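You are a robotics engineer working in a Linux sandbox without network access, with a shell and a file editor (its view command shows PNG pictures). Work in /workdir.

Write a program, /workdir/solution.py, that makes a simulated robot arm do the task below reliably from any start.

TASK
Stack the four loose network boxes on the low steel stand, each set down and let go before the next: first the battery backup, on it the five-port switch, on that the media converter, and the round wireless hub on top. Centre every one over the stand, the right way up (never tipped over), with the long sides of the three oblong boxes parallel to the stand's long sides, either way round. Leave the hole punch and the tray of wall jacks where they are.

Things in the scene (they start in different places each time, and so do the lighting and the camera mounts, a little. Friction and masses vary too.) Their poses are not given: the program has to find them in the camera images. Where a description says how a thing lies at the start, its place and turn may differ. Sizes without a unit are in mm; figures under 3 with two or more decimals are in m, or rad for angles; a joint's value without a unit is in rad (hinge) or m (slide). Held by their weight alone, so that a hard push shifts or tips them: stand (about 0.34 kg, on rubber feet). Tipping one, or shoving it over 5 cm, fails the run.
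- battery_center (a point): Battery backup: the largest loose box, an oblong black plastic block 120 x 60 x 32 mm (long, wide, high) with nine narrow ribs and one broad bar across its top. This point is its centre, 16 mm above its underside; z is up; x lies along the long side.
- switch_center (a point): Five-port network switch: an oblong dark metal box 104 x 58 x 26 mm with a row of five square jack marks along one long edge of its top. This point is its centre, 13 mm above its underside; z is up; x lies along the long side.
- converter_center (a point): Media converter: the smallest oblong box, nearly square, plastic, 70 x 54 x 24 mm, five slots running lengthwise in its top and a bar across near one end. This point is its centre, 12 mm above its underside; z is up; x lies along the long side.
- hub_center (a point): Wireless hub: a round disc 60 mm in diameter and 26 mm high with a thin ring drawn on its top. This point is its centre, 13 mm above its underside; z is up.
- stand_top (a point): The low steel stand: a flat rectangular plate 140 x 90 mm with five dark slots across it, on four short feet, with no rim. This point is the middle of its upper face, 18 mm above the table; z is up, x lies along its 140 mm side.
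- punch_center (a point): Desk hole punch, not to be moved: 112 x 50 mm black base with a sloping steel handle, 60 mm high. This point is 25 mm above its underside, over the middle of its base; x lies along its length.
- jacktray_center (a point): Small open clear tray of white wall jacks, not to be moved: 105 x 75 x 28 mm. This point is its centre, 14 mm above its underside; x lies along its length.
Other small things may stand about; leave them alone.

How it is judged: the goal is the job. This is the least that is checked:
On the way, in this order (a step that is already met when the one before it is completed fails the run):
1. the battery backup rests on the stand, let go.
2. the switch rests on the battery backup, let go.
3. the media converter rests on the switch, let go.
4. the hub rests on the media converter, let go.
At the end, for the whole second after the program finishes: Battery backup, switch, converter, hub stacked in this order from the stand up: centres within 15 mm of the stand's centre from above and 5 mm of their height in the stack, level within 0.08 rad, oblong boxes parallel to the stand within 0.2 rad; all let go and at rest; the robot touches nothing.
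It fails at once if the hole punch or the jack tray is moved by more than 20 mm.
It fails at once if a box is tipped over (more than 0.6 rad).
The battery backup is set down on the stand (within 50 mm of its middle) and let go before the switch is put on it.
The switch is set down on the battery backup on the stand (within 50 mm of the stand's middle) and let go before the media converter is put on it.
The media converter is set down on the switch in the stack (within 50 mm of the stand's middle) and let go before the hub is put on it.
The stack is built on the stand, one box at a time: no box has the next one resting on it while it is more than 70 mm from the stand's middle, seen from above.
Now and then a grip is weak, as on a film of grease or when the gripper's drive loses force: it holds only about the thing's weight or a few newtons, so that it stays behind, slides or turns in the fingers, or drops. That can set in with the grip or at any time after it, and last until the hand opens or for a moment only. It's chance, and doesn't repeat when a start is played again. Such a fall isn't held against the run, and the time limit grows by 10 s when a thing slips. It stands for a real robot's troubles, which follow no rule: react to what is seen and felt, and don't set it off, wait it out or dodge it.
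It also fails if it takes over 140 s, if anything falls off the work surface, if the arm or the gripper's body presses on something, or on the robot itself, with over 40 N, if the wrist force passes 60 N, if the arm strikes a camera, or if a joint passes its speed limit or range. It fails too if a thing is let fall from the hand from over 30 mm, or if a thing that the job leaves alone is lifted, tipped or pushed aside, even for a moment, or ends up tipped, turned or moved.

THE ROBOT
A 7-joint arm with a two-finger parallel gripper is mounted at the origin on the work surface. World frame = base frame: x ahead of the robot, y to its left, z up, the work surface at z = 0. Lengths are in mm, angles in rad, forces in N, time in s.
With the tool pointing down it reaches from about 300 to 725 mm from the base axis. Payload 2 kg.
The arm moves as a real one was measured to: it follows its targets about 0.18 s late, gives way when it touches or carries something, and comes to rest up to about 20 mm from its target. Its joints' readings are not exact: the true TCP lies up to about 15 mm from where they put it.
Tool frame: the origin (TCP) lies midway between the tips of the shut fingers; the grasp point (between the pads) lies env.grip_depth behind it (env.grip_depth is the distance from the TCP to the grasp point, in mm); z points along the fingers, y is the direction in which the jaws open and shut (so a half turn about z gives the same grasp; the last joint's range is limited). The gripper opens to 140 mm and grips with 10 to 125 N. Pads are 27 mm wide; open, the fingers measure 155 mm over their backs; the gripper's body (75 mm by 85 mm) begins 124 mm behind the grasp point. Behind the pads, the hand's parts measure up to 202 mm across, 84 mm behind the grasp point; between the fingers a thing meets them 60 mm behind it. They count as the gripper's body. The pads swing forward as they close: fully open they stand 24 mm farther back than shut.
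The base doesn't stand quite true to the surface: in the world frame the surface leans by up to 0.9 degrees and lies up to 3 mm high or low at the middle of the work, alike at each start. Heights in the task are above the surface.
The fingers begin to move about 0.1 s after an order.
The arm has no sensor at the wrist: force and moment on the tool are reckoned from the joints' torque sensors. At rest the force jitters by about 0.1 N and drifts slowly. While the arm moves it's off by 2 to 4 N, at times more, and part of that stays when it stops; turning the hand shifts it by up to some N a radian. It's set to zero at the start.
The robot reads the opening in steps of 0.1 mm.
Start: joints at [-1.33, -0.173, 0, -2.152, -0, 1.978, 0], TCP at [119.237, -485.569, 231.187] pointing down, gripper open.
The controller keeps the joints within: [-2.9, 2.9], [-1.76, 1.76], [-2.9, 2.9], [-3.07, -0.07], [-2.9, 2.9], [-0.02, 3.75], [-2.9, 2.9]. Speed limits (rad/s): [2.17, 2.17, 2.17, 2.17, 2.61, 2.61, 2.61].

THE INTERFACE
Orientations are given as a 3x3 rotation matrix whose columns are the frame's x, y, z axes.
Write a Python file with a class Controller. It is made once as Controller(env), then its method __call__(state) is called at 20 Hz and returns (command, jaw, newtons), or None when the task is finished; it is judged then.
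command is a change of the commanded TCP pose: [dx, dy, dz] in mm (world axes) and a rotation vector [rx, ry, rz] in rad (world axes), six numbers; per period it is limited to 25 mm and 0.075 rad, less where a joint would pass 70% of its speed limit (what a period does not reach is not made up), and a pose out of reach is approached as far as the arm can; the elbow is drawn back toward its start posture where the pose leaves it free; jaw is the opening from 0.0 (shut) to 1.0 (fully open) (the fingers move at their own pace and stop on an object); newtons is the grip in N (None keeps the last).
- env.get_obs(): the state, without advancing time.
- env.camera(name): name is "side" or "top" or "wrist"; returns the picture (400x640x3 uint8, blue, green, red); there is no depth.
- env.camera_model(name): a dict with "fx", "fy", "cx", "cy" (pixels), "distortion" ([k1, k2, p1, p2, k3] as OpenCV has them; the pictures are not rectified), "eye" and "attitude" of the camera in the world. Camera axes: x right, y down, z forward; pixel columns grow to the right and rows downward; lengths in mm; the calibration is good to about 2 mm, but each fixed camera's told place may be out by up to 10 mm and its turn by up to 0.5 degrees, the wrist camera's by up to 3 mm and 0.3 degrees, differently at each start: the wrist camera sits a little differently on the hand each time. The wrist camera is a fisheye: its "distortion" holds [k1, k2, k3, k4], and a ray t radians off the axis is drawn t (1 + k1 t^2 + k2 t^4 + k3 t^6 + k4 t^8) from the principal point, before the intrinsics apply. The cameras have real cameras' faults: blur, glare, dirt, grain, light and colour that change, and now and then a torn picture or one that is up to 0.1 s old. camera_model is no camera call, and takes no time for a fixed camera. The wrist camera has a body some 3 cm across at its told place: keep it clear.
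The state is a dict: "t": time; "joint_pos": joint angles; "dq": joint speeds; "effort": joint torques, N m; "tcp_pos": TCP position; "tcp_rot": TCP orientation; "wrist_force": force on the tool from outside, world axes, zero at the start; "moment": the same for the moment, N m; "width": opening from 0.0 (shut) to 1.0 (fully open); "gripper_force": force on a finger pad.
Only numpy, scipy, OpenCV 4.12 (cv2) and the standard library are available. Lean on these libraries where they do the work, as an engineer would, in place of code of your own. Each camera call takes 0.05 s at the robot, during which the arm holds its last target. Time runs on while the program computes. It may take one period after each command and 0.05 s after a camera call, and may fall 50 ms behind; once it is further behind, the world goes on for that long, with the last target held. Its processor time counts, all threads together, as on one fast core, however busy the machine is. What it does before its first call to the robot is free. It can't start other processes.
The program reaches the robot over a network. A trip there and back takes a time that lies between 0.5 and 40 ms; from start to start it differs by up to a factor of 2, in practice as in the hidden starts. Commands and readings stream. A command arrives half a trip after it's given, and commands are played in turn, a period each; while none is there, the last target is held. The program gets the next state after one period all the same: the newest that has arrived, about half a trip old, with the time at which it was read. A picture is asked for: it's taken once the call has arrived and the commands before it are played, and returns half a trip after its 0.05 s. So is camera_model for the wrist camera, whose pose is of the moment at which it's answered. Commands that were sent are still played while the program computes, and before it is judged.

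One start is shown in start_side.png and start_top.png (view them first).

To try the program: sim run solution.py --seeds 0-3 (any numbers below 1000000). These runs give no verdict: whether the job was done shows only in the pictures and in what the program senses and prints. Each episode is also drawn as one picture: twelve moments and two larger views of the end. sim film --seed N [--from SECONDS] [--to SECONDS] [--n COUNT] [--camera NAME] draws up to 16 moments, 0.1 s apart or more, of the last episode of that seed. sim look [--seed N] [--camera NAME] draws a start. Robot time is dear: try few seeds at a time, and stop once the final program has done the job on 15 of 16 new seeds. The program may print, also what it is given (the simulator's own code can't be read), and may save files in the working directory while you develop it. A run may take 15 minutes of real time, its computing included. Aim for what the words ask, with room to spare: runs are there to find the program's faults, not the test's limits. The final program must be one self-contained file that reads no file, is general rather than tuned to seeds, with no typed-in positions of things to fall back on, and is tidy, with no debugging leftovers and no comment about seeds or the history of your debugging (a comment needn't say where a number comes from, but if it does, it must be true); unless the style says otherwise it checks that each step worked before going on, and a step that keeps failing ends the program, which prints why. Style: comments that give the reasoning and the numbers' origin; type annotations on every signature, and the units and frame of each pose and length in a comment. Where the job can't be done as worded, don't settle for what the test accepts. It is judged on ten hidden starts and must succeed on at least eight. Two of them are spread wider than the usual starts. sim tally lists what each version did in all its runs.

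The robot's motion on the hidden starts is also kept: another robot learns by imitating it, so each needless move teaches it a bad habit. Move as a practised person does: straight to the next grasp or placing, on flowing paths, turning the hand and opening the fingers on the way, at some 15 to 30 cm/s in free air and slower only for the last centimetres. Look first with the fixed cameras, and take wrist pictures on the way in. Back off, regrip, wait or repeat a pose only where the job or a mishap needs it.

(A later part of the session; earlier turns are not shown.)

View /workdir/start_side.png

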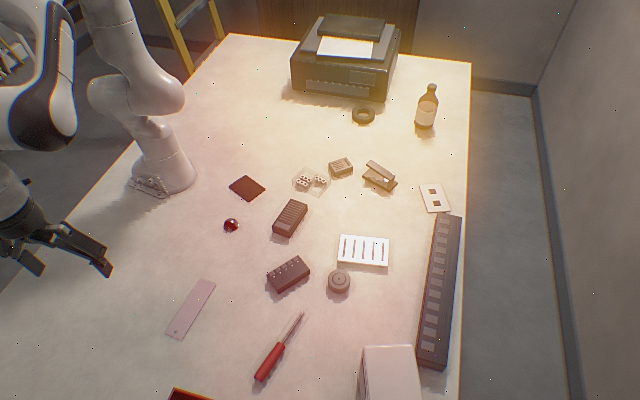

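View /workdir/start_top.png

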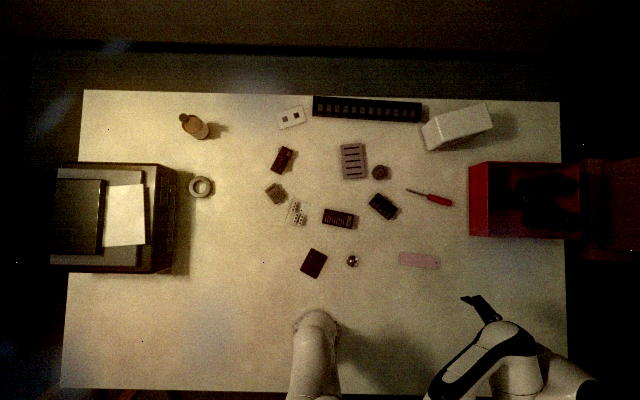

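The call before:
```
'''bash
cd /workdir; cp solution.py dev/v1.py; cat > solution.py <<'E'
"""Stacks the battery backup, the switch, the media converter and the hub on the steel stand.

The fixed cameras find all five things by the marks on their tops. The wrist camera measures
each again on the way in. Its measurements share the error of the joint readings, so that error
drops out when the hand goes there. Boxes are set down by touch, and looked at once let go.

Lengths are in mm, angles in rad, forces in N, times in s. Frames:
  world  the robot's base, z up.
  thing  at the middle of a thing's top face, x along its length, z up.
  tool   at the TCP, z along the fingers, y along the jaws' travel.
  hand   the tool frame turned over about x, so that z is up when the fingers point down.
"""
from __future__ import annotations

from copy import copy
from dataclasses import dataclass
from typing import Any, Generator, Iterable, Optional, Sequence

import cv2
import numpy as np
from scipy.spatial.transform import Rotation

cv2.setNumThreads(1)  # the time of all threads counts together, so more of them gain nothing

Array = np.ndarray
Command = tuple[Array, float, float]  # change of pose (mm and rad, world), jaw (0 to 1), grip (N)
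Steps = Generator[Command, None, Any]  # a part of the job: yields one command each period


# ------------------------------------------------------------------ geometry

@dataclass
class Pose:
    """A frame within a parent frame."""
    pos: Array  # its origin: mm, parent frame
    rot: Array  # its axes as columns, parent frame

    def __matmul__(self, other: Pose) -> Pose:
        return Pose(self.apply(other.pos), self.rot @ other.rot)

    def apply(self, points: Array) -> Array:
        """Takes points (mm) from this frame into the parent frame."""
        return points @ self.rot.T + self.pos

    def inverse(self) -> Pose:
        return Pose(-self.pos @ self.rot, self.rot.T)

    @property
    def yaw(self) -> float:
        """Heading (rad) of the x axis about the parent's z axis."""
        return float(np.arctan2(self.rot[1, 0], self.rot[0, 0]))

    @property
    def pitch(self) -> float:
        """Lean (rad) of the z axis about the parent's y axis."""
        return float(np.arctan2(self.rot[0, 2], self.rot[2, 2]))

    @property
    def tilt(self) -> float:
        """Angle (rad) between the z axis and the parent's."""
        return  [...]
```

        table = cv2.resize(cv2.medianBlur(small, 23), image.shape[::-1]).astype(np.float32) / 45
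        solid = np.clip((np.abs(image - table) - 0.1) / 0.4, 0, 1)
        # The clear tray is no darker than the table. It shows as fine detail above the grain,
        # away from the solid things, whose edges make such detail too.
        fine = np.sqrt(area.blur(area.detail(image, 1.5) ** 2, 5.0))
        edges = cv2.dilate(cv2.erode(solid, np.ones((7, 7))), np.ones((23, 23))) > 0.3
        evidence.append(np.maximum(solid, np.clip((fine - 2 * np.median(fine)) / 0.025, 0, 1) * ~edges))
    # What only one camera sees here is mostly the side of something that stands elsewhere.
    return 0.8 * np.prod(evidence, axis=0) + 0.2 * np.mean(evidence, axis=0)


# ------------------------------------------------------------------ the hand

FULL_OPENING = 140.0  # mm
PAD_WIDTH = 27.0      # mm
PAD_THICKNESS = 7.5   # mm: the open fingers measure 155 over their backs
GRIP_FORCE = 40.0     # N: several times the weight of the heaviest box


def pad_setback(opening: float) -> float:
    """How far (mm) the fingertips stand behind the TCP at an opening (mm). The pads ride on
    swinging links; with links of 100 mm, this gives the stated 24 mm when fully open."""
    return float(100.0 * (1 - np.sqrt(1 - (opening / 200 - 0.048) ** 2)))


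def hand_mask(view: View, hand: Pose, opening: float, load: Optional[Array] = None) -> Array:
    """0 where the hand (mm, world) at an opening (mm), or a box in it with the corners `load`
    (mm, world), hides the scene in a wrist view, and 1 elsewhere."""
    half, tip = opening / 2, -pad_setback(opening)
    # Pad, links and palm of one side, sized to cover them in wrist pictures. Each is the hull
    # of two cross-sections: (half size in x, y from, y to, z) in mm, tool frame.
    parts = [((14, half, half + 8, tip), (14, half, half + 9, tip - 66)),
             ((19, half - 3, half + 38, tip - 68), (19, 6, half * 0.3 + 50, -163)),
             ((16, 0, 45, -150), (42, 0, 45, -185))]
    solids = [(hand @ FLIP).apply(np.array([[x, side * y, z] for size, *ys, z in part
                                            for y in ys for x in (-size, size)]))
              for part in parts for side in (-1, 1)]
    clear = np.ones(view.image.shape, np.float32)
    for corners in solids if load is None else [*solids, load]:
        cv2.fillConvexPoly(clear, np.int32(hull(view.project(corners))), 0.0)
    return clear


def mount_error(view: View, opening: float) -> Array:
    """How far (mm, tool frame) the open pads seem to lie from where they are, in a wrist view
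    posed in the tool frame: the shift at which their outline has most contrast with the table."""
    half, tip, edge = opening / 2, -pad_setback(opening), PAD_WIDTH / 2
    shifts = Grid(5.0, 5.0, 0.25)  # the told mount may be out by 3 mm and 0.3 degrees
    contrast = np.zeros(shifts.x.shape)
    for side in (-1, 1):
        inner, outer = side * half, side * (half + PAD_THICKNESS)
        # The pad's outline as the camera sees it: from, to, and 1 mm out of the pad.
        for start, end, out in (([-edge, inner, tip], [edge, inner, tip], [0, -side, 0]),
                                ([-edge, inner, tip], [-edge, outer, tip], [-1, 0, 0]),
                                ([-edge, outer, tip], [-edge, outer, tip - 30], [-1, 0, 0]),
                                ([edge, inner, tip], [edge, inner, tip - 30], [1, 0, 0])):
            for point in np.linspace(start, end, 10)[1:-1]:
                contrast += np.exp(view.sample(shifts.points + point + out)[0])
                contrast -= np.exp(view.sample(shifts.points + point - out)[0])
    return shifts.points.reshape(-1, 3)[contrast.argmax()].astype(float)


# ------------------------------------------------------------------ the arm

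PERIOD = 0.05       # s
LAG = 0.26          # s from a command to its showing in the readings, network included; measured
PICTURE_AGE = 0.05  # s by which a picture is older than the state that arrives with it; measured
FREE_SPEED = 250.0  # mm/s, up and down in free air
WRIST_RANGE = 2.3   # rad the hand may turn from the arm's bearing; the last joint stops at 2.9
# The arm has the links of a Franka, which agree with its readings. For each joint: the offset
# along x and along z (mm, previous joint's frame) and the twist in quarter turns.
LINKS = ((0, 333, 0), (0, 0, -1), (0, 316, 1), (82.5, 0, 1), (-82.5, 384, -1), (0, 0, 1), (88, 0, 1))
# Fitted to recorded moves: how far each joint stays behind through friction (rad), and how
# much later than LAG it follows (s).
FRICTION = np.array([0.0, 0.0, 0.0, 2.0, 9.5, 8.0, 12.0]) * 1e-3
EXTRA_LAG = np.array([-34.0, 44.0, -22.0, 40.0, -26.0, 50.0, -20.0]) * 1e-3


def jacobian(joints: Array, point: Array) -> Array:
    """How a point of the hand (mm, world) shifts (mm) and turns (rad) with each joint (rad)."""
    frame, axes, origins = level([0, 0, 0], 0.0), [], []
    for (along, up, twist), angle in zip(LINKS, joints):
        frame = frame @ Pose(np.array([along, 0, 0]), turn([twist * np.pi / 2, 0, 0])) @ level([0, 0, up], angle)
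        axes.append(frame.rot[:, 2])
        origins.append(frame.pos)
    return np.c_[np.cross(axes, point - np.array(origins)), axes].T


def reachable_yaw(yaw: float, period: float, pos: Array, near: float) -> Optional[float]:
    """Of the headings (rad, world) whole periods from `yaw`, the one nearest to `near` that the
    hand can take at pos (mm, world). With a period of a half turn there always is one."""
    bearing = np.arctan2(pos[1], pos[0])
    options = [yaw + k * period for k in range(-4, 5) if abs(yaw + k * period - bearing) <= WRIST_RANGE]
    return min(options, key=lambda option: abs(option - near), default=None)


def separation(a: Array, b: Array) -> float:
    """How far (mm) apart two places of the hand are; a turn counts as the travel of a box's end."""
    return apart(a, b) + 60 * float(np.abs(a - b)[2:].sum())


class Arm:
    """Moves the hand along a smooth reference, and makes up for the way the arm follows.

    A place is the hand's [x, y, yaw, pitch] (mm and rad, world), and is reached by a glide.
    Height is steered apart from it, period by period, so that lifting and lowering overlap
    with the glide and can wait on a measurement."""

    def __init__(self, state: dict[str, Any]) -> None:
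        self.track: list[tuple[float, Pose]] = []  # recent poses of the hand by its readings: mm, world
        self.forces: list[float] = []              # recent upward forces on it, N
        self.sense(state)
        self.place = np.array([*self.pose.pos[:2], self.pose.yaw, 0.0])  # the reference
        self.velocity = np.zeros(4)                                      # its rate, per s
        self.z, self.climb = float(self.pose.pos[2]), 0.0                # its height (mm, world) and mm/s
        self.wanted = self.commanded = self.pose  # the reference as a pose, and the robot's target: mm, world
        self.sent = [(self.t, self.pose)]         # recent targets without the lead: mm, world
        self.sag = np.zeros(6)                    # where the arm settles against its target: mm and rad, world
        self.lead = np.zeros(6)                   # added to the target for friction and lag: mm and rad, world
        self.rubbing = np.zeros(7)                # which way each joint last moved, -1 to 1
        self.stray = 0.0                          # mm by which the hand is beside its reference
        self.jaw = FULL_OPENING                   # the opening asked for, mm
        self.glide(self.place)

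    def sense(self, state: dict[str, Any]) -> None:
        self.t = float(state["t"])
        self.pose = Pose(np.array(state["tcp_pos"]), np.array(state["tcp_rot"])) @ FLIP  # the hand: mm, world
        self.joints = np.array(state["joint_pos"])           # rad
        self.opening = float(state["width"]) * FULL_OPENING  # mm
        self.squeeze = float(state["gripper_force"])         # N
        self.track = self.track[-20:] + [(self.t, self.pose)]
        self.forces = self.forces[-11:] + [float(state["wrist_force"][2])]

    @property
    def push(self) -> float:
        """The rise (N) of the upward force over the last half second; its level drifts too much to use."""
        return self.forces[-1] - float(np.median(self.forces[:8]))

    @property
    def speed(self) -> float:
        """How fast (mm/s) the hand moves by its readings."""
        return float(np.linalg.norm(self.pose.pos - between(self.track, self.t - 0.1).pos) / 0.1)

    @property
    def remaining(self) -> float:
        """How far (mm) the reference, which runs LAG ahead of the hand, is from the glide's goal."""
        return separation(self.goal, self.place)

    @property
    def distance(self) -> float:
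        """How far (mm) the hand itself is from the glide's goal, seen from above."""
        return apart(self.goal, self.pose.pos)

    def glide(self, goal: Array, bow: Sequence[float] = (0.0, 0.0)) -> None:
        """Sets off for a place, from the present velocity; mid-way the path stands off by `bow` (mm, world)."""
        move, length = goal - self.place, apart(goal, self.place)
        swing = wrap(np.arctan2(goal[1], goal[0]) - np.arctan2(self.place[1], self.place[0]))
        # A cubic peaks at 1.5 times its mean speed. These times keep it to about 300 mm/s and
        # 1.1 m/s^2, to 1.3 rad/s of the hand (1.5 is allowed) and 1.5 rad/s of the last joint.
        self.duration = max(length / 205, np.sqrt(length / 190), 0.25,
                            1.15 * np.linalg.norm(move[2:]), abs(move[2] - swing))
        self.start, self.launch, self.goal, self.clock = self.place, self.velocity, goal, 0.0
        # The hand cannot point down within 300 mm of the base axis, so the path bends round that.
        nearest = closest(self.place[:2], goal[:2], np.zeros(2))
        radius = np.linalg.norm(nearest)
        allowed = min(340.0, np.linalg.norm(goal[:2]), np.linalg.norm(self.place[:2]))
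        self.bow = np.r_[nearest / radius * 1.2 * max(allowed - radius, 0.0) + bow, 0.0, 0.0]

    def adjust(self, goal: Array) -> None:
        """Bends the glide under way to a corrected place, taking longer only if the change needs it."""
        left, change = self.duration - self.clock, separation(goal, self.goal)
        self.glide(goal)
        if left > 0:
            self.duration = max(left, np.sqrt(change / 190), change / 60, 0.2)

    def halt(self) -> None:
        """Brakes the glide evenly, over 0.3 s."""
        self.glide(self.place + self.velocity * 0.15)
        self.duration = 0.3

    def ease(self) -> None:
        """Takes the reference back to the height at which the hand was stopped, so that it presses no more."""
        self.z, self.climb = float(self.pose.pos[2]), 0.0

    def step(self, z: float, speed: float = FREE_SPEED, touching: bool = False) -> Command:
        """One period of the glide, while making for the height z (mm, world) at up to `speed` (mm/s).
        While `touching`, the arm may be held off its path by contact, which must not be fought."""
        self.clock += PERIOD
        s = min(self.clock / self.duration, 1.0)
        place = (self.start + (self.goal - self.start) * s * s * (3 - 2 * s)
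                 + self.launch * self.duration * s * (1 - s) ** 2 + self.bow * (4 * s * (1 - s)) ** 2)
        self.place, self.velocity = place, (place - self.place) / PERIOD
        gap = z - self.z  # speeding up at 1 m/s^2, and planning to brake at half of that
        climb = np.sign(gap) * min(speed, np.sqrt(2 * 500 * abs(gap)), abs(gap) / (1.5 * PERIOD))
        self.climb += np.clip(climb - self.climb, -1000 * PERIOD, 1000 * PERIOD)
        self.z += self.climb * PERIOD

        wanted = level([*place[:2], self.z], place[2]) @ pitched(place[3])
        if not touching:
            self.learn_sag()
            self.plan_lead(wanted)
        self.wanted, target = wanted, shifted(wanted, -self.sag)
        self.sent = self.sent[-30:] + [(self.t, self.sent[-1][1]), (self.t + PERIOD, target)]
        change = difference(shifted(target, self.lead), self.commanded)
        # Staying just inside the limits on one command keeps `commanded` true.
        change /= max(1.0, np.linalg.norm(change[:3]) / 24.0, np.linalg.norm(change[3:]) / 0.074)
        self.commanded = shifted(self.commanded, change)
        return change, self.jaw / FULL_OPENING, GRIP_FORCE

    def learn_sag(self) -> None:
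        """Compares the hand with the targets of about LAG ago. At speed the difference is mostly
        timing, which would have to be unlearnt on arrival, so it counts for little."""
        off = np.mean([difference(self.pose, between(self.sent, self.t - LAG + spread))
                       for spread in (-0.04, 0.025, 0.09)], axis=0) - self.sag
        self.sag += 0.22 / (1 + (self.speed / 100) ** 2) * off
        self.stray = float(np.linalg.norm(off[:2]))

    def plan_lead(self, wanted: Pose) -> None:
        """Works out how the joints must move for the next reference pose (mm, world), and from
        that the lead which offsets their friction and their uneven lag."""
        here = jacobian(self.joints, self.pose.pos)
        there = jacobian(self.joints + np.linalg.pinv(here) @ difference(wanted, self.pose), wanted.pos)
        elbow = np.array([0, 0, -0.04 * self.joints[2], 0, 0, 0, 0])  # the robot's own pull on it; measured
        move = elbow + np.linalg.pinv(there) @ (difference(wanted, self.wanted) - there @ elbow)
        self.rubbing = np.clip(self.rubbing + move / 0.002, -1.0, 1.0)  # it takes a few mrad to reverse
        self.lead = there @ (FRICTION * self.rubbing + EXTRA_LAG * move / PERIOD)


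# ------------------------------------------------------------------ the job

FINGER_GAP = 9.0       # mm between each open pad and the box; the hand arrives within about 3
TIGHT_GAP = 6.5        # mm, the same where something stands close by
TIP_HEIGHT = 9.0       # mm from a box's underside up to the fingertips, which leaves 15 or more to grip
CLUTTER_HEIGHT = 60.0  # mm above the table: the hole punch, the tallest thing among the boxes
HEADROOM = 20.0        # mm kept above whatever is passed over
ARRIVING = 15.0        # mm from the goal; nearer than this, no neighbour is under the hand
TOUCH_SPEED = 35.0     # mm/s for meeting the stack; the arm gives way, and the force stays under some 20 N
ATTEMPTS = 5           # for each box; a try takes some 7 s


class Mishap(Exception):
    """A step went wrong in a way that looking and trying again may mend."""


class GiveUp(Exception):
    """The job cannot be finished."""


@dataclass
class Grasp:
    """How the hand takes a box."""
    turn: float              # rad from the box's x axis to the hand's
    shift: float             # mm from the box's middle to the TCP, along the hand's x axis
    span: float              # mm between the pads when they hold it
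    yaw: float = 0.0         # rad, world: the hand's heading
    gap: float = FINGER_GAP  # mm between each open pad and the box

    def place(self, shape: Shape, box: Pose) -> Array:
        """The hand's place (mm and rad, world) for the box at this pose (mm, world)."""
        yaw = self.yaw + (wrap(box.yaw + self.turn - self.yaw, np.pi) if shape.yaw_period else 0.0)
        return np.r_[box.pos[:2] + self.shift * np.array([np.cos(yaw), np.sin(yaw)]), yaw, 0.0]


class Controller:
    """The job, written as a generator that gives one command for each call."""

    def __init__(self, env: Any) -> None:
        self.env = env
        self.job: Optional[Steps] = None
        self.registration = np.zeros((2, 3))  # shifts that make the top and side cameras agree: mm, world
        self.seen: dict[Shape, Pose] = {}     # where the fixed cameras saw each thing: mm, world
        self.offsets: dict[Shape, Array] = {}  # from there to where the wrist camera saw it: mm, world
        self.stacked: list[Shape] = []

    def __call__(self, state: dict[str, Any]) -> Optional[Command]:
        if self.job is None:
            self.arm = Arm(state)
            self.job = self.run()
        else:
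            self.arm.sense(state)
        return next(self.job, None)

    def run(self) -> Steps:
        try:
            self.calibrate_wrist()
            self.survey()
            for shape in BOXES:
                yield from self.stack(shape)
            yield from self.rise(self.stack_top + 45)
            print("All four boxes are stacked.")
        except GiveUp as reason:
            print(f"Stopped: {reason}.")

    def stack(self, shape: Shape) -> Steps:
        """Puts one box on the stack. Each try ends with a look at where the box then lies."""
        pose = self.expected(shape)  # mm, world
        for _ in range(ATTEMPTS):
            try:
                grasp, held = yield from self.pick(shape, pose)
                if (yield from self.lift(shape, grasp, held)):
                    held = yield from self.carry(shape, grasp, held)
                pose = yield from self.release(shape, grasp, held)
            except Mishap as mishap:
                print(f"{self.arm.t:.1f} s: {mishap}.")
                pose = yield from self.recover(shape)
            if self.seated(shape, pose):
                self.stacked.append(shape)
                self.stand.pos[2] += 0.5 * (pose.pos[2] - self.stack_top)  # one more measure of its height
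                return
            print(f"{self.arm.t:.1f} s: the {shape.name} is not in its place yet.")
        raise GiveUp(f"the {shape.name} is not in its place after {ATTEMPTS} tries")

    # ---- looking

    def calibrate_wrist(self) -> None:
        """Takes the wrist camera's mount (mm, hand frame) as told, and corrects it by the pads."""
        self.lens = self.env.camera_model("wrist")
        self.first_view = view = View(self.env.camera("wrist"), self.lens)
        view.pose = (self.arm.pose @ FLIP).inverse() @ view.pose
        self.mount = FLIP @ Pose(view.pose.pos - mount_error(view, self.arm.opening), view.pose.rot)

    def fixed_views(self) -> list[View]:
        """The top and side views. The median of three pictures has less grain, and no tear."""
        views = []
        for name, shift in zip(("top", "side"), self.registration):
            view = View(np.median([self.env.camera(name) for _ in range(3)], axis=0), self.env.camera_model(name))
            view.pose.pos += shift
            views.append(view)
        return views

    def wrist_view(self) -> tuple[View, Pose]:
        """A wrist view, and the hand's pose (mm, world) at the moment it was taken."""
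        picture = self.env.camera("wrist")
        self.arm.sense(self.env.get_obs())
        hand = between(self.arm.track, self.arm.t - PICTURE_AGE)
        view = View(picture, self.lens, hand @ self.mount)
        view.clear = hand_mask(view, hand, self.arm.opening)
        return view, hand

    def survey(self) -> None:
        """Finds everything with the fixed cameras, the most distinct things first."""
        views = self.fixed_views()
        matches = find(views, STAND, [], slack=30.0)  # each camera may be out by 10 mm and 0.5 degrees
        if best_of(matches).score < CONFIRMED:
            raise GiveUp("the stand is not to be seen")
        self.seen[STAND] = blend(*matches)
        for view, match, shift in zip(views, matches, self.registration):
            if match.score > CONFIRMED:
                shift[:] = self.seen[STAND].pos - match.pose.pos
                view.pose.pos += shift
        for shape in (HUB, BATTERY, SWITCH, CONVERTER):  # the wrist camera confirms each before it is touched
            self.seen[shape] = blend(*find(views, shape, self.seen.items()))
        self.clutter = chart_clutter(views)
        self.stand = self.expected(STAND)  # the best knowledge of it: mm, world

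    def offset_at(self, pos: Array) -> Array:
        """From the fixed cameras' world to the arm's (mm) about pos (mm, world). It varies by
        some 10 mm across the table, so the things measured nearest count most."""
        if not self.offsets:
            return np.zeros(3)
        weights = [1 / (apart(self.seen[shape].pos, pos) ** 2 + 50 ** 2) for shape in self.offsets]
        return np.average(list(self.offsets.values()), axis=0, weights=weights)

    def expected(self, shape: Shape) -> Pose:
        """Where (mm, world) the arm should find a thing that has not been moved."""
        pose = self.seen[shape]
        return level(pose.pos + self.offset_at(pose.pos), pose.yaw)

    def note(self, shape: Shape, pose: Pose) -> None:
        """Keeps the first wrist measurement of a thing (mm, world), unless it is so far off that it has moved."""
        offset = pose.pos - self.seen[shape].pos
        if np.linalg.norm(offset) < 40:
            self.offsets.setdefault(shape, offset)

    def stand_in_view(self, shape: Shape, held: Pose) -> bool:
        """Whether a wrist picture asked for now would show most of the stand, past the hand
        and the box in it (mm, hand frame)."""
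        hand = shifted(self.arm.pose, np.r_[self.arm.velocity[:2] * PICTURE_AGE, np.zeros(4)])
        view = copy(self.first_view)  # only its lens matters
        view.pose = hand @ self.mount
        view.clear = hand_mask(view, hand, self.arm.opening, shape.corners(hand @ held))
        return bool(view.sample(self.stand.apply(Grid(60, 30, 15).points))[1].mean() > 0.6)

    def sight_stand(self, shape: Shape, held: Pose) -> bool:
        """Measures the stand in passing, with a box in the hand (mm, hand frame). True if that is settled."""
        view, hand = self.wrist_view()
        view.clear = hand_mask(view, hand, self.arm.opening, shape.corners(hand @ held))
        match = locate(view, STAND, self.stand, 24.0, tries=2)
        if match.score < CONFIRMED:
            return False
        change = (match.pose.pos - self.stand.pos) * [1, 1, 0.5]  # from aside, height is no surer than before
        # A stale picture shows the stand too far ahead, so one picture may move it only 7 mm that way.
        ahead = np.r_[self.arm.velocity[:2], 0.0] / (np.linalg.norm(self.arm.velocity[:2]) + 1e-6)
        doubtful = max(float(change @ ahead) - 7.0, 0.0)
        self.stand = level(self.stand.pos + change - doubtful * ahead, match.pose.yaw)
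        self.note(STAND, self.stand)
        return doubtful == 0.0

    def sight_held(self, shape: Shape, held: Pose) -> Optional[Pose]:
        """How the box sits in the fingers now, given how it sat (both mm, hand frame); None if unclear."""
        view, hand = self.wrist_view()
        best = refine(view, shape, hand @ held)
        # A lean is believed only if it fits clearly better: it is easily confused with height.
        swung = refine(view, shape, best.pose, may_lean=True)
        if swung.score > best.score + 0.08:
            best = swung
        for pitch, drop in ((0.0, 8.0), (0.3, 4.0), (-0.3, 4.0)):  # rad and mm: ways it may have slipped
            if best.score > 1.25:
                break
            guess = hand @ level([0, 0, -drop], 0.0) @ pitched(pitch) @ held
            best = best_of((best, locate(view, shape, guess, 16.0, tries=2, may_lean=True)))
        sighting = hand.inverse() @ best.pose
        between_pads = abs(sighting.pos[1]) < 4.0
        return sighting if best.score > RECOGNISED and between_pads else None

    # ---- planning

    @property
    def stack_top(self) -> float:
        """The height (mm, world) of the face that the next box goes on."""
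        return float(self.stand.pos[2] + sum(shape.height for shape in self.stacked))

    @property
    def table(self) -> float:
        """The height (mm, world) of the table at the stand."""
        return float(self.stand.pos[2] - STAND.height)

    def over_stack(self, pos: Array) -> bool:
        """Whether a point (mm, world) is above the stand."""
        return apart(pos, self.stand.pos) < STAND.width / 2

    def seated(self, shape: Shape, pose: Pose) -> bool:
        """Whether a box (mm, world) lies on the stack, within half of the 15 mm and 0.2 rad allowed."""
        askew = wrap(pose.yaw - self.stand.yaw, np.pi) if shape.yaw_period else 0.0
        on_top = abs(pose.pos[2] - shape.height - self.stack_top) < 12  # half of the lowest box
        return bool(apart(pose.pos, self.stand.pos) < 7.5 and abs(askew) < 0.1 and on_top and pose.tilt < 0.08)

    def safe_height(self, passing: Array) -> float:
        """The height (mm, world) to keep above on a way that comes nearest to the stand at
        `passing` (mm, world). Within 130 mm, the hand or its box may overhang the stack."""
        stack = self.stack_top if apart(passing, self.stand.pos) < 130 else self.table
        return max(self.table + CLUTTER_HEIGHT, stack) + HEADROOM

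    def crowding(self, shape: Shape, pose: Pose, grasps: Sequence[Grasp]) -> list[float]:
        """For each grasp of a box (mm, world), how much is in the fingers' way, from 0 to about 1."""
        if self.over_stack(pose.pos):
            return [0.0] * len(grasps)
        chart = self.clutter.copy()
        for gone in (*self.stacked, shape):  # with a margin for its sides and its shadow
            stamp(chart, WORK_CENTRE, gone.outline(12.0), self.seen[gone], 0.0)
        for other in self.seen.keys() - {*self.stacked, shape}:
            stamp(chart, WORK_CENTRE, other.outline(), self.seen[other], 1.0)
        middle = pose.pos - self.offset_at(pose.pos) - [*WORK_CENTRE, 0]  # mm, from the chart's centre
        finger = Grid(PAD_WIDTH / 2 + 6, 10.0, 2.0).points  # a finger and the room beside and behind it
        result = []
        for grasp in grasps:
            total = 0.0
            for side in (-1, 1):
                zone = level(middle, grasp.yaw).apply(finger + [grasp.shift, side * (grasp.span / 2 + 21), 0])
                cells = zone[..., :2] / SEARCH_STEP + np.array(chart.shape[::-1]) // 2
                total += cv2.remap(chart, np.float32(cells), None, cv2.INTER_NEAREST).mean()
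                # The knuckles stand 31 mm out from the pads, and high enough to meet only a tall stack.
                if self.stack_top > pose.pos[2] + 35:
                    knuckle = np.array([grasp.shift, side * (grasp.span / 2 + FINGER_GAP + 31), 0])
                    local = self.stand.inverse().apply(level(pose.pos, grasp.yaw).apply(knuckle))
                    room = np.max(np.abs(local[:2]) - [BATTERY.length / 2, BATTERY.width / 2])
                    total += max(0.0, 1 - room / 30)
            result.append(float(total))
        return result

    def choose_grasp(self, shape: Shape, pose: Pose) -> Grasp:
        """The grasp of a box (mm, world) with room for the fingers and the least turning."""
        heading = self.arm.goal[2]
        if shape.yaw_period:  # across its width or its length, the former also off its middle
            options = [Grasp(k * np.pi / 2, shift, shape.length if k % 2 else shape.width)
                       for k in range(4) for shift in ((0.0,) if k % 2 else (0.0, -15.0, 15.0))]
        else:
            options = [Grasp(wrap(heading + angle - pose.yaw), 0.0, shape.width)
                       for angle in np.radians(np.arange(-180, 180, 15))]
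        for grasp in options:
            grasp.yaw = reachable_yaw(pose.yaw + grasp.turn, 2 * np.pi, pose.pos, heading)
        options = [grasp for grasp in options if grasp.yaw is not None]
        crowding, costs = self.crowding(shape, pose, options), []
        for grasp, crowd in zip(options, crowding):
            turning = abs(grasp.yaw - heading)
            if shape.yaw_period:
                turning += abs(reachable_yaw(self.stand.yaw + grasp.turn, np.pi, self.stand.pos, grasp.yaw) - grasp.yaw)
            # A grip across the length or off the middle is less steady: only crowding justifies it.
            unsteady = abs(grasp.shift) / 10 + (grasp.span > shape.width) * (grasp.span / 65) ** 2
            costs.append(6 * crowd + 0.5 * turning + unsteady)
        best = int(np.argmin(costs))
        if crowding[best] > 0.2:
            options[best].gap = TIGHT_GAP
        return options[best]

    def setting(self, shape: Shape, held: Pose) -> tuple[Array, float]:
        """The hand's place and height (mm, world) that put a held box (mm, hand frame) on the stack."""
        # A box that has swung in the fingers is levelled; a slight lean settles when it is let go.
        pitch = float(np.clip(-held.pitch, -0.5, 0.5)) if abs(held.pitch) > 0.12 else 0.0
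        upright = pitched(pitch) @ held
        if shape.yaw_period:
            yaw = reachable_yaw(self.stand.yaw - upright.yaw, np.pi, self.stand.pos, self.arm.goal[2])
        else:
            bearing = np.arctan2(self.stand.pos[1], self.stand.pos[0])
            yaw = np.clip(self.arm.goal[2], bearing - WRIST_RANGE, bearing + WRIST_RANGE)
        pos = [*self.stand.pos[:2], self.stack_top + shape.height] - turn([0, 0, yaw]) @ upright.pos
        return np.array([pos[0], pos[1], yaw, pitch]), float(pos[2])

    def viewing_bow(self, goal: Array) -> Array:
        """A bow (mm, world) for the way to a place over the stand, so that the stand comes into view.
        The hand hides what lies ahead of it along its x axis, and the box what lies below: the
        stand shows when it is some 115 mm to the side and no more than 20 mm ahead."""
        axes = turn([0, 0, goal[2]])[:2, :2]
        ahead, aside = (goal[:2] - self.arm.place[:2]) @ axes
        needed = (ahead * 115 / max(abs(aside), 1.0) - 20) / 0.8  # at that point 0.8 of the bow is left
        # Where that would be a detour, the stand is near the box, and is known well enough from it.
        return axes[:, 0] * (needed if abs(aside) > 160 and 0 < needed < 90 else 0.0)

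    # ---- moving

    def rise(self, z: float) -> Steps:
        """Goes up to about the height z (mm, world)."""
        while self.arm.pose.pos[2] < z - 10:
            yield self.arm.step(z + 10)

    def pick(self, shape: Shape, pose: Pose) -> Steps:
        """Goes to a box expected at pose (mm, world) and grips it.
        Returns the grasp and the box's pose in the hand (mm, hand frame)."""
        arm = self.arm
        grasp = self.choose_grasp(shape, pose)
        pose = yield from self.reach(shape, pose, grasp)
        self.note(shape, pose)
        z, arm.jaw = arm.z, 0.0
        for tick in range(24):  # the fingers start after 0.1 s, and could shut fully within a second
            before = arm.opening
            yield arm.step(z, touching=True)
            if tick >= 3 and abs(arm.opening - before) < 0.3 and arm.opening < grasp.span + grasp.gap:
                break
        if abs(arm.opening - grasp.span) > 5:
            raise Mishap(f"the fingers closed to {arm.opening:.0f} mm, which is not the {shape.name}")
        # The pads have centred and squared the box; only its lean about their axis remains.
        held = arm.pose.inverse() @ pose
        return grasp, level([held.pos[0], 0, held.pos[2]], 0.0) @ pitched(held.pitch) @ level([0, 0, 0], -grasp.turn)

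    def reach(self, shape: Shape, pose: Pose, grasp: Grasp) -> Steps:
        """Brings the open fingers round a box in one arc, correcting its pose (mm, world) with
        the wrist camera on the way, and returns that pose."""
        arm = self.arm
        cruise = max(arm.z, self.stack_top + 45, pose.pos[2] + 45, self.table + CLUTTER_HEIGHT + 55)  # mm, world
        if separation(grasp.place(shape, pose), arm.place) > grasp.gap:
            # The fingers may still flank the box they let go of, and must first rise above it.
            flanked = max(pose.pos[2], self.stack_top if self.over_stack(arm.place) else self.table)
            while arm.z < flanked + 3:
                yield arm.step(cruise)
        arm.glide(grasp.place(shape, pose))
        arm.jaw = min(grasp.span + 2 * grasp.gap, FULL_OPENING)
        # The look that counts is taken nearly overhead and slow, where a stale picture does little
        # harm. For the first box, the cameras' offset is unknown, and a look from afar comes first.
        look_within, looks, sure = (12.0 if self.offsets else 110.0), 0, False
        deadline = arm.t + arm.duration + 6
        while True:
            if not sure and arm.distance < look_within:
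                view, _ = self.wrist_view()
                match = locate(view, shape, pose, 35.0 if looks or not self.offsets else 22.0,
                               may_lean=pose.tilt > 0.1)
                looks += 1
                if match.score > CONFIRMED:
                    change = match.pose.pos - pose.pos
                    # A surprise may be a stale or torn picture, and is checked by another.
                    sure = look_within < 20 and np.linalg.norm(change[:2]) < 7 and abs(change[2]) < 8
                    pose = Pose(pose.pos + change * [1, 1, 0.6], match.pose.rot)  # height is the least sure
                    arm.adjust(grasp.place(shape, pose))
                look_within = 12.0 if look_within > 20 else 8.0
                if not sure and looks >= 5:
                    raise Mishap(f"the {shape.name} is not where it was expected")
            depth = pose.pos[2] - shape.height + TIP_HEIGHT - pad_setback(grasp.span)  # mm, world: TCP at the grip
            height = arm.pose.pos[2] - depth
            if arm.remaining > ARRIVING:  # down a slope of about 1 in 3, clear of everything
                floor = self.safe_height(closest(arm.place[:2], arm.goal[:2], self.stand.pos[:2]))
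                z = min(cruise, max(floor, pose.pos[2] + 40) + 0.35 * (arm.remaining - ARRIVING))
            elif arm.z > pose.pos[2] + 4 and not (sure and arm.remaining < 4 and arm.stray < grasp.gap - 3):
                z = pose.pos[2] + 14  # the fingertips pass the box's top only once they are lined up
            else:
                z = depth
                if abs(arm.z - depth) < 1 and height < 6:  # the rest is covered while the fingers start
                    return pose
            if arm.remaining < ARRIVING and height < CLUTTER_HEIGHT and arm.climb <= 0 and arm.push > 7:
                arm.ease()
                if height > 10:
                    raise Mishap(f"the fingers met something on the way down to the {shape.name}")
                arm.z += 5  # they are round the box, but on what it lies on: grip a little higher
                return pose
            if arm.t > deadline:
                raise Mishap(f"the hand does not get to the {shape.name}")
            slowing = np.clip(45 + 1.6 * (arm.z - depth), 45, 180)  # mm/s
            yield arm.step(z, FREE_SPEED if arm.remaining > ARRIVING else slowing)

    def check_grip(self, shape: Shape, grasp: Grasp) -> None:
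        """The fingers shut once the box is gone. While they still press on something, it has not."""
        if self.arm.opening < grasp.span - 10 and (self.arm.squeeze < 3 or self.arm.opening < 20):
            raise Mishap(f"the {shape.name} slipped from the fingers")

    def carrying_height(self, shape: Shape, held: Pose) -> float:
        """The hand's height (mm, world) that keeps a held box (mm, hand frame) clear of everything."""
        return self.safe_height(self.stand.pos) - float(shape.corners(held)[:, 2].min())

    def lift(self, shape: Shape, grasp: Grasp, held: Pose) -> Steps:
        """Raises a gripped box (mm, hand frame) until it may start sideways, and returns True.
        If the grip is felt to go slack, sets the box back and returns False."""
        arm = self.arm
        start, cruise = arm.z, self.carrying_height(shape, held) + 15  # mm, world
        above_stack = self.stack_top - shape.corners(held)[:, 2].min() + 5
        # The last 55 mm are climbed while the glide covers its first 20. Beside the stack there is no such room.
        clear = start + 6 if self.over_stack(arm.place) else max(cruise - 55, start + 25)
        if apart(arm.place, self.stand.pos) < 140:
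            clear = max(clear, above_stack)
        top = clear + 10 if self.over_stack(arm.place) else max(cruise, clear + 10)
        slack = 0
        while arm.z < clear and slack < 2:
            self.check_grip(shape, grasp)
            slack = slack + 1 if arm.squeeze < GRIP_FORCE / 3 else 0
            yield arm.step(start if slack else top)
        if slack < 2:
            return True
        print(f"{arm.t:.1f} s: the grip on the {shape.name} is slack; taking it again.")
        settled = np.inf
        while arm.t < settled:  # the hand follows the reference up and down again, LAG later
            self.check_grip(shape, grasp)
            if abs(arm.z - start) > 1:
                settled = np.inf
            elif settled == np.inf:
                settled = arm.t + (LAG if arm.speed > 15 or arm.climb else 0.0)
            yield arm.step(start, 80.0, touching=True)
        return False

    def carry(self, shape: Shape, grasp: Grasp, held: Pose) -> Steps:
        """Takes a lifted box to the stack and lowers it until it is felt to rest.
        Takes and returns its pose in the hand (mm, hand frame)."""
        arm = self.arm
        stand_looks = 0  # the stand is measured once, before the first box covers it
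        if not self.stacked and STAND not in self.offsets and not self.over_stack(arm.place):
            self.stand, stand_looks = self.expected(STAND), 3
        goal, seat = self.setting(shape, held)  # seat: the hand's height (mm, world) at contact
        arm.glide(goal, self.viewing_bow(goal) if stand_looks else (0.0, 0.0))
        held_looks, patience = 2, arm.t + arm.duration + 3
        while True:
            self.check_grip(shape, grasp)
            looked = True
            if stand_looks and arm.distance < 190 and self.stand_in_view(shape, held):
                stand_looks = 0 if self.sight_stand(shape, held) else stand_looks - 1
            elif held_looks and arm.distance < 60:  # late, to catch a slip on the way, yet in time to allow for it
                sighting = self.sight_held(shape, held)
                held, held_looks = (sighting, 0) if sighting else (held, held_looks - 1)
            else:
                looked = False
            if looked:
                goal, seat = self.setting(shape, held)
                arm.adjust(goal)
            lined_up = not held_looks and arm.remaining < 4 and (arm.stray < 5 or arm.t > patience)
            if arm.remaining > ARRIVING and not self.over_stack(arm.start):
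                z = self.carrying_height(shape, held) + min(15.0, 0.35 * (arm.remaining - ARRIVING))
            elif lined_up or (arm.z < seat + 12 and arm.climb < 0):
                z = seat - 25
            else:  # high enough for the arm's overshoot, and for the low end of a box yet to be levelled
                z = seat + 18 + shape.length / 2 * abs(goal[3] - arm.place[3])
            height = arm.pose.pos[2] - seat
            # The force wanders by 2 N while lowering. If nothing is felt even well below the seat,
            # the box is resting and sliding up in a weak grip.
            if z < seat and arm.z < seat + 20 and (arm.push > (4 if height < 10 else 8) or height < -10
                                                   or (arm.z < seat - 24 and arm.speed < 5)):
                arm.ease()
                return held
            slowing = np.clip(TOUCH_SPEED + 2.0 * (arm.z - seat - 8), TOUCH_SPEED, 180)  # mm/s
            yield arm.step(z, FREE_SPEED if z > arm.z else slowing, touching=z < seat and height < 5)

    def release(self, shape: Shape, grasp: Grasp, held: Pose) -> Steps:
        """Lets go of a resting box (mm, hand frame), and returns its pose as then seen (mm, world)."""
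        arm = self.arm
        z, box = arm.z, arm.pose @ held
        arm.jaw = min(grasp.span + 2 * grasp.gap, FULL_OPENING)
        for _ in range(20):
            yield arm.step(z, touching=True)
            if arm.opening > arm.jaw - 5:
                break
        else:
            raise GiveUp("the fingers do not open")
        for _ in range(2):  # the first picture may be torn, or show the box still settling
            match = locate(self.wrist_view()[0], shape, level(box.pos, box.yaw), 20.0)
            if match.score > RECOGNISED:
                return match.pose
            yield arm.step(z, touching=True)
        raise Mishap(f"the {shape.name} is not to be seen where it was let go")

    def recover(self, shape: Shape) -> Steps:
        """Draws the empty hand up and looks for a lost box; returns its pose (mm, world)."""
        arm = self.arm
        lost = arm.pose.pos  # mm, world
        arm.halt()
        arm.jaw = max(arm.opening, shape.width + 2 * FINGER_GAP)
        others = [other for other in BOXES if other is not shape and other not in self.stacked]
        # It may lie on the table, on something about a box high, or on the stack: mm, world.
        bases = [self.table, self.table + 25] + [self.stack_top] * (apart(lost, self.stand.pos) < 150)
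        for height in (max(130.0, self.stack_top + 70), 280.0):  # mm, world; the second for a wider view
            for _ in range(10):  # a falling box comes to rest meanwhile
                yield arm.step(height)
            yield from self.rise(height - 10)
            view, _ = self.wrist_view()
            found = []
            for base in bases:
                taken = [(other, self.expected(other)) for other in others if base == self.table]
                match, = find([view], shape, taken, around=np.array([*lost[:2], base + shape.height]),
                              reach=(height, height))
                leaning = refine(view, shape, match.pose, may_lean=True, rounds=8)
                found.append(leaning if leaning.score > match.score + 0.08 and leaning.pose.tilt > 0.1 else match)
                if found[-1].score > 1.3:
                    break
            if best_of(found).score > RECOGNISED + 0.1:
                return best_of(found).pose
            # It may have rolled away, or lie where the hand hides it.
            matches = find(self.fixed_views(), shape, [(other, self.seen[other]) for other in others])
            if best_of(matches).score > RECOGNISED:
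                pose = blend(*matches)
                return level(pose.pos + self.offset_at(pose.pos), pose.yaw)
        raise GiveUp(f"the {shape.name} is nowhere to be seen the right way up")
E
python3 - <<'E'
s=open('dev/tail.py').read()
s=s.replace('''    def carry(s,shape,held):
        if TRUTH and s.stacked: s.truth()
        s.phase='carry'
        return (yield from super().carry(shape,held))''','''    def lift(s,*a):
        if TRUTH>1 and s.stacked: s.truth()
        s.phase='lift'
        return (yield from super().lift(*a))
    def carry(s,*a):
        s.phase='carry'
        return (yield from super().carry(*a))
    def sight_held(s,sh,held):
        t=time.process_time(); h=super().sight_held(sh,held)
        print('  %.1f held'%s.arm.t,None if h is None else (h.pos-held.pos,round(h.pitch,2)),'%dms'%((time.process_time()-t)*1e3)); LOG.setdefault('held',[]).append((s.arm.t,s.pic))
        return h''').replace("'held',h.pos)","'held',h[1].pos,'gap',h[0].gap,'shift',h[0].shift)").replace("TRUTH=True","TRUTH=1")
s=s.replace("        return h''')","")
s=s.replace("print('  == placed: track',e,","print('  == placed: push %.0f track'%f,e,").replace("        e=s.arm.pose.pos[:2]-s.arm.goal[:2]\n","        e=s.arm.pose.pos[:2]-s.arm.goal[:2]; f=s.arm.push\n")
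open('dev/tail.py','w').write(s)
E
sed -i 's/sh.outline,0\*sh.outline\[:,0\]/sh.outline(),0*sh.outline()[:,0]/; s/\[sh.outline,sh/[sh.outline(),sh/' dev/t4.py dev/show.py dev/t6.py
cat > dev/t8.py <<'E'
import sys,pickle; sys.path.insert(0,'.')
from solution import *
np.set_printoptions(precision=1,suppress=True)
for sh in BOXES+(STAND,):
    for sd in(7,10):
        L=pickle.load(open(f'data/touch{sd}.pkl','rb')); o=[]
        for t,fn,n,pic,cam,g,pp,sc,clear,v in L['fits']:
            if n==sh.name:
                V=View(pic,L['lens'],Pose(*cam)); V.clear=clear.astype('f4'); m=locate(V,sh,Pose(*g),22); o.append((m.pose.pos[2]-L['touch'][n],m.score*10))
        print(sh.name,sd,*np.array(o).T)
E
mv data/r7.pkl data/touch7.pkl; mv data/r10.pkl data/touch10.pkl; python3 dev/t8.py; OMP_NUM_THREADS=1 python3 dev/t4.py 0 20 | cut -c1-170
```

```text
battery backup 7 [ 1.7  0.9 -4.4 -2.7] [11.5 14.4 14.5 15.7]
battery backup 10 [-5.1 -3.6 -5.3 -2.7] [14.3 16.3 16.8 17.1]
switch 7 [ 0.7  0.9 -0.4 -1.1] [13.1 14.9 15.4 15.2]
switch 10 [-6.6 -5.3 -4.7 -5.1] [12.4 14.5 14.8 14.9]
media converter 7 [ 7.5 -0.4 -3.1 -1.9] [ 5.  11.4 11.4 10.8]
media converter 10 [-4.3 -3.  -4.2 -3.5] [13.5 14.6 14.9 15. ]
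hub 7 [-5.3 -1.1 -0.4 -1.1] [13.2 13.8 13.9 13.8]
hub 10 [-8.7 -7.1 -5.5 -1.4] [12.5 14.3 14.5 14.5]
stand 7 [-2.   1.  -0.2  1.9] [14.9 16.8 16.1 15.8]
stand 10 [-5.7 -3.4 -5.2 -1.7] [15.9 16.7 16.2 16.2]
 0 | sta 1.51 1.45 [-10.  -2.]| hub 1.18 1.45 [1. 1.]    | bat 1.47 0.41 [-3.  1.]  | swi 1.07 0.32 [-2.  1.]  | med 1.05 1.04 [-2. -1.]   1.87
 1 | sta 1.31 1.31 [ 11. -27.]| hub 1.36 0.95 [1. 0.]    | bat 1.53 1.28 [-1.  4.]  | swi 1.12 1.22 [-1.  2.]  | med 1.14 1.10 [1. 2.]     1.65
 2 | sta 1.30 1.29 [-1.  0.]  | hub 1.41 1.31 [-0.  0.]  | bat 1.01 1.05 [ 1. -3.]  | swi 0.96 0.84 [ 1. -0.]  | med 0.84 1.21 [2. 5.]     1.96
 3 | sta 1.52 1.08 [ 5. -1.]  | hub 1.26 1.00 [ 3. -6.]  | bat 1.42 1.30 [-1.  6.]  | swi 1.17 1.21 [-1.  8.]  | med 1.30 0.90 [ 3. -8.]   1.56
 4 | sta 1.51 1.29 [ 1. -6.]  | hub 0.92 0.80 [-2.  0.]  | bat 1.20 1.07 [-2.  1.]  | swi 1.19 1.09 [ 3. -2.]  | med 1.12 0.95 [ 4. -1.]   1.77
 5 | sta 1.51 1.49 [2. 1.]    | hub 1.31 1.44 [-3. -1.]  | bat 1.30 0.56 [-0. -4.]  | swi 1.35 0.34 [-2. -9.]  | med 1.25 1.18 [-0. -2.]   1.81
 6 | sta 1.48 1.56 [ 5. 13.]  | hub 0.47 1.30 [ 1. -4.]  | bat 1.08 0.65 [ 6. -9.]  | swi 1.16 1.26 [ 2. -3.]  | med 0.48 1.10 [-0. -3.]   1.75
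 7 | sta 1.52 1.38 [-3.  1.]  | hub 1.42 1.16 [-1.  2.]  | bat 1.26 1.27 [1. 0.]    | swi 1.19 1.21 [-2.  3.]  | med 1.17 1.00 [-0.  0.]   1.59
 8 | sta 1.40 1.47 [-2. -2.]  | hub 0.26 1.28 [-11.   3.]| bat 0.28 1.51 [ 4. -5.]  | swi 0.39 1.11 [5. 2.]    | med 0.25 1.00 [ 5. -9.]   1.80
 9 | sta 1.47 1.50 [-13.  -2.]| hub 1.18 1.27 [-5. -0.]  | bat 0.38 0.69 [-10.  -1.]| swi 1.16 0.56 [-1.  0.]  | med 1.20 1.40 [1. 0.]     1.75
10 | sta 1.53 1.52 [-4. 11.]  | hub 1.15 1.47 [-0.  2.]  | bat 1.30 1.33 [ 2. -0.]  | swi 1.29 1.18 [ 2. -1.]  | med 1.06 1.05 [-1.  3.]   1.65
11 | sta 1.54 1.43 [12.  3.]  | hub 1.38 1.38 [ 1. -3.]  | bat 1.60 1.32 [-0. -2.]  | swi 1.35 0.91 [-2.  0.]  | med 1.07 1.07 [-2. -2.]   1.79
12 | sta 1.51 1.42 [-12.  -5.]| hub 1.17 1.23 [3. 1.]    | bat 1.29 1.48 [ 8. -1.]  | swi 1.26 1.13 [-0. -2.]  | med 1.20 1.03 [3. 0.]     2.03
13 | sta 1.51 1.54 [-15.  -5.]| hub 1.31 1.46 [-2.  2.]  | bat 0.49 1.11 [ 0. -2.]  | swi 1.09 0.85 [-1.  1.]  | med 1.10 0.95 [0. 1.]     1.93
14 | sta 1.55 1.50 [  2. -15.]| hub 1.27 1.27 [-0. -3.]  | bat 1.25 1.23 [ 2. -2.]  | swi 1.16 1.03 [ 2. -8.]  | med 1.05 0.95 [ 4. -8.]   1.87
15 | sta 1.41 1.46 [-2. -3.]  | hub 1.34 1.33 [ 1. -2.]  | bat 1.49 1.33 [ 2. -0.]  | swi 1.34 1.10 [ 3. -7.]  | med 1.39 0.89 [ 2. -4.]   1.58
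16 | sta 1.32 1.01 [  7. -10.]| hub 1.33 1.35 [3. 8.]    | bat 1.28 1.22 [3. 5.]    | swi 1.16 1.08 [3. 6.]    | med 1.08 1.29 [4. 9.]     1.59
17 | sta 1.52 1.45 [  5. -14.]| hub 1.24 1.27 [-0.  2.]  | bat 1.47 1.33 [1. 1.]    | swi 1.20 1.10 [ 1. -2.]  | med 1.10 0.85 [-0.  1.]   1.65
18 | sta 1.38 1.39 [-3.  7.]  | hub 1.22 1.33 [ 0. -2.]  | bat 1.55 1.22 [-2.  2.]  | swi 1.27 1.20 [-1. -5.]  | med 1.12 1.16 [ 1. -1.]   1.78
19 | sta 1.50 1.35 [ -2. -12.]| hub 1.37 1.35 [-1. -1.]  | bat 1.16 1.53 [-1. -2.]  | swi 0.70 1.11 [-0.  0.]  | med 1.30 1.27 [-1. -0.]   1.69
```

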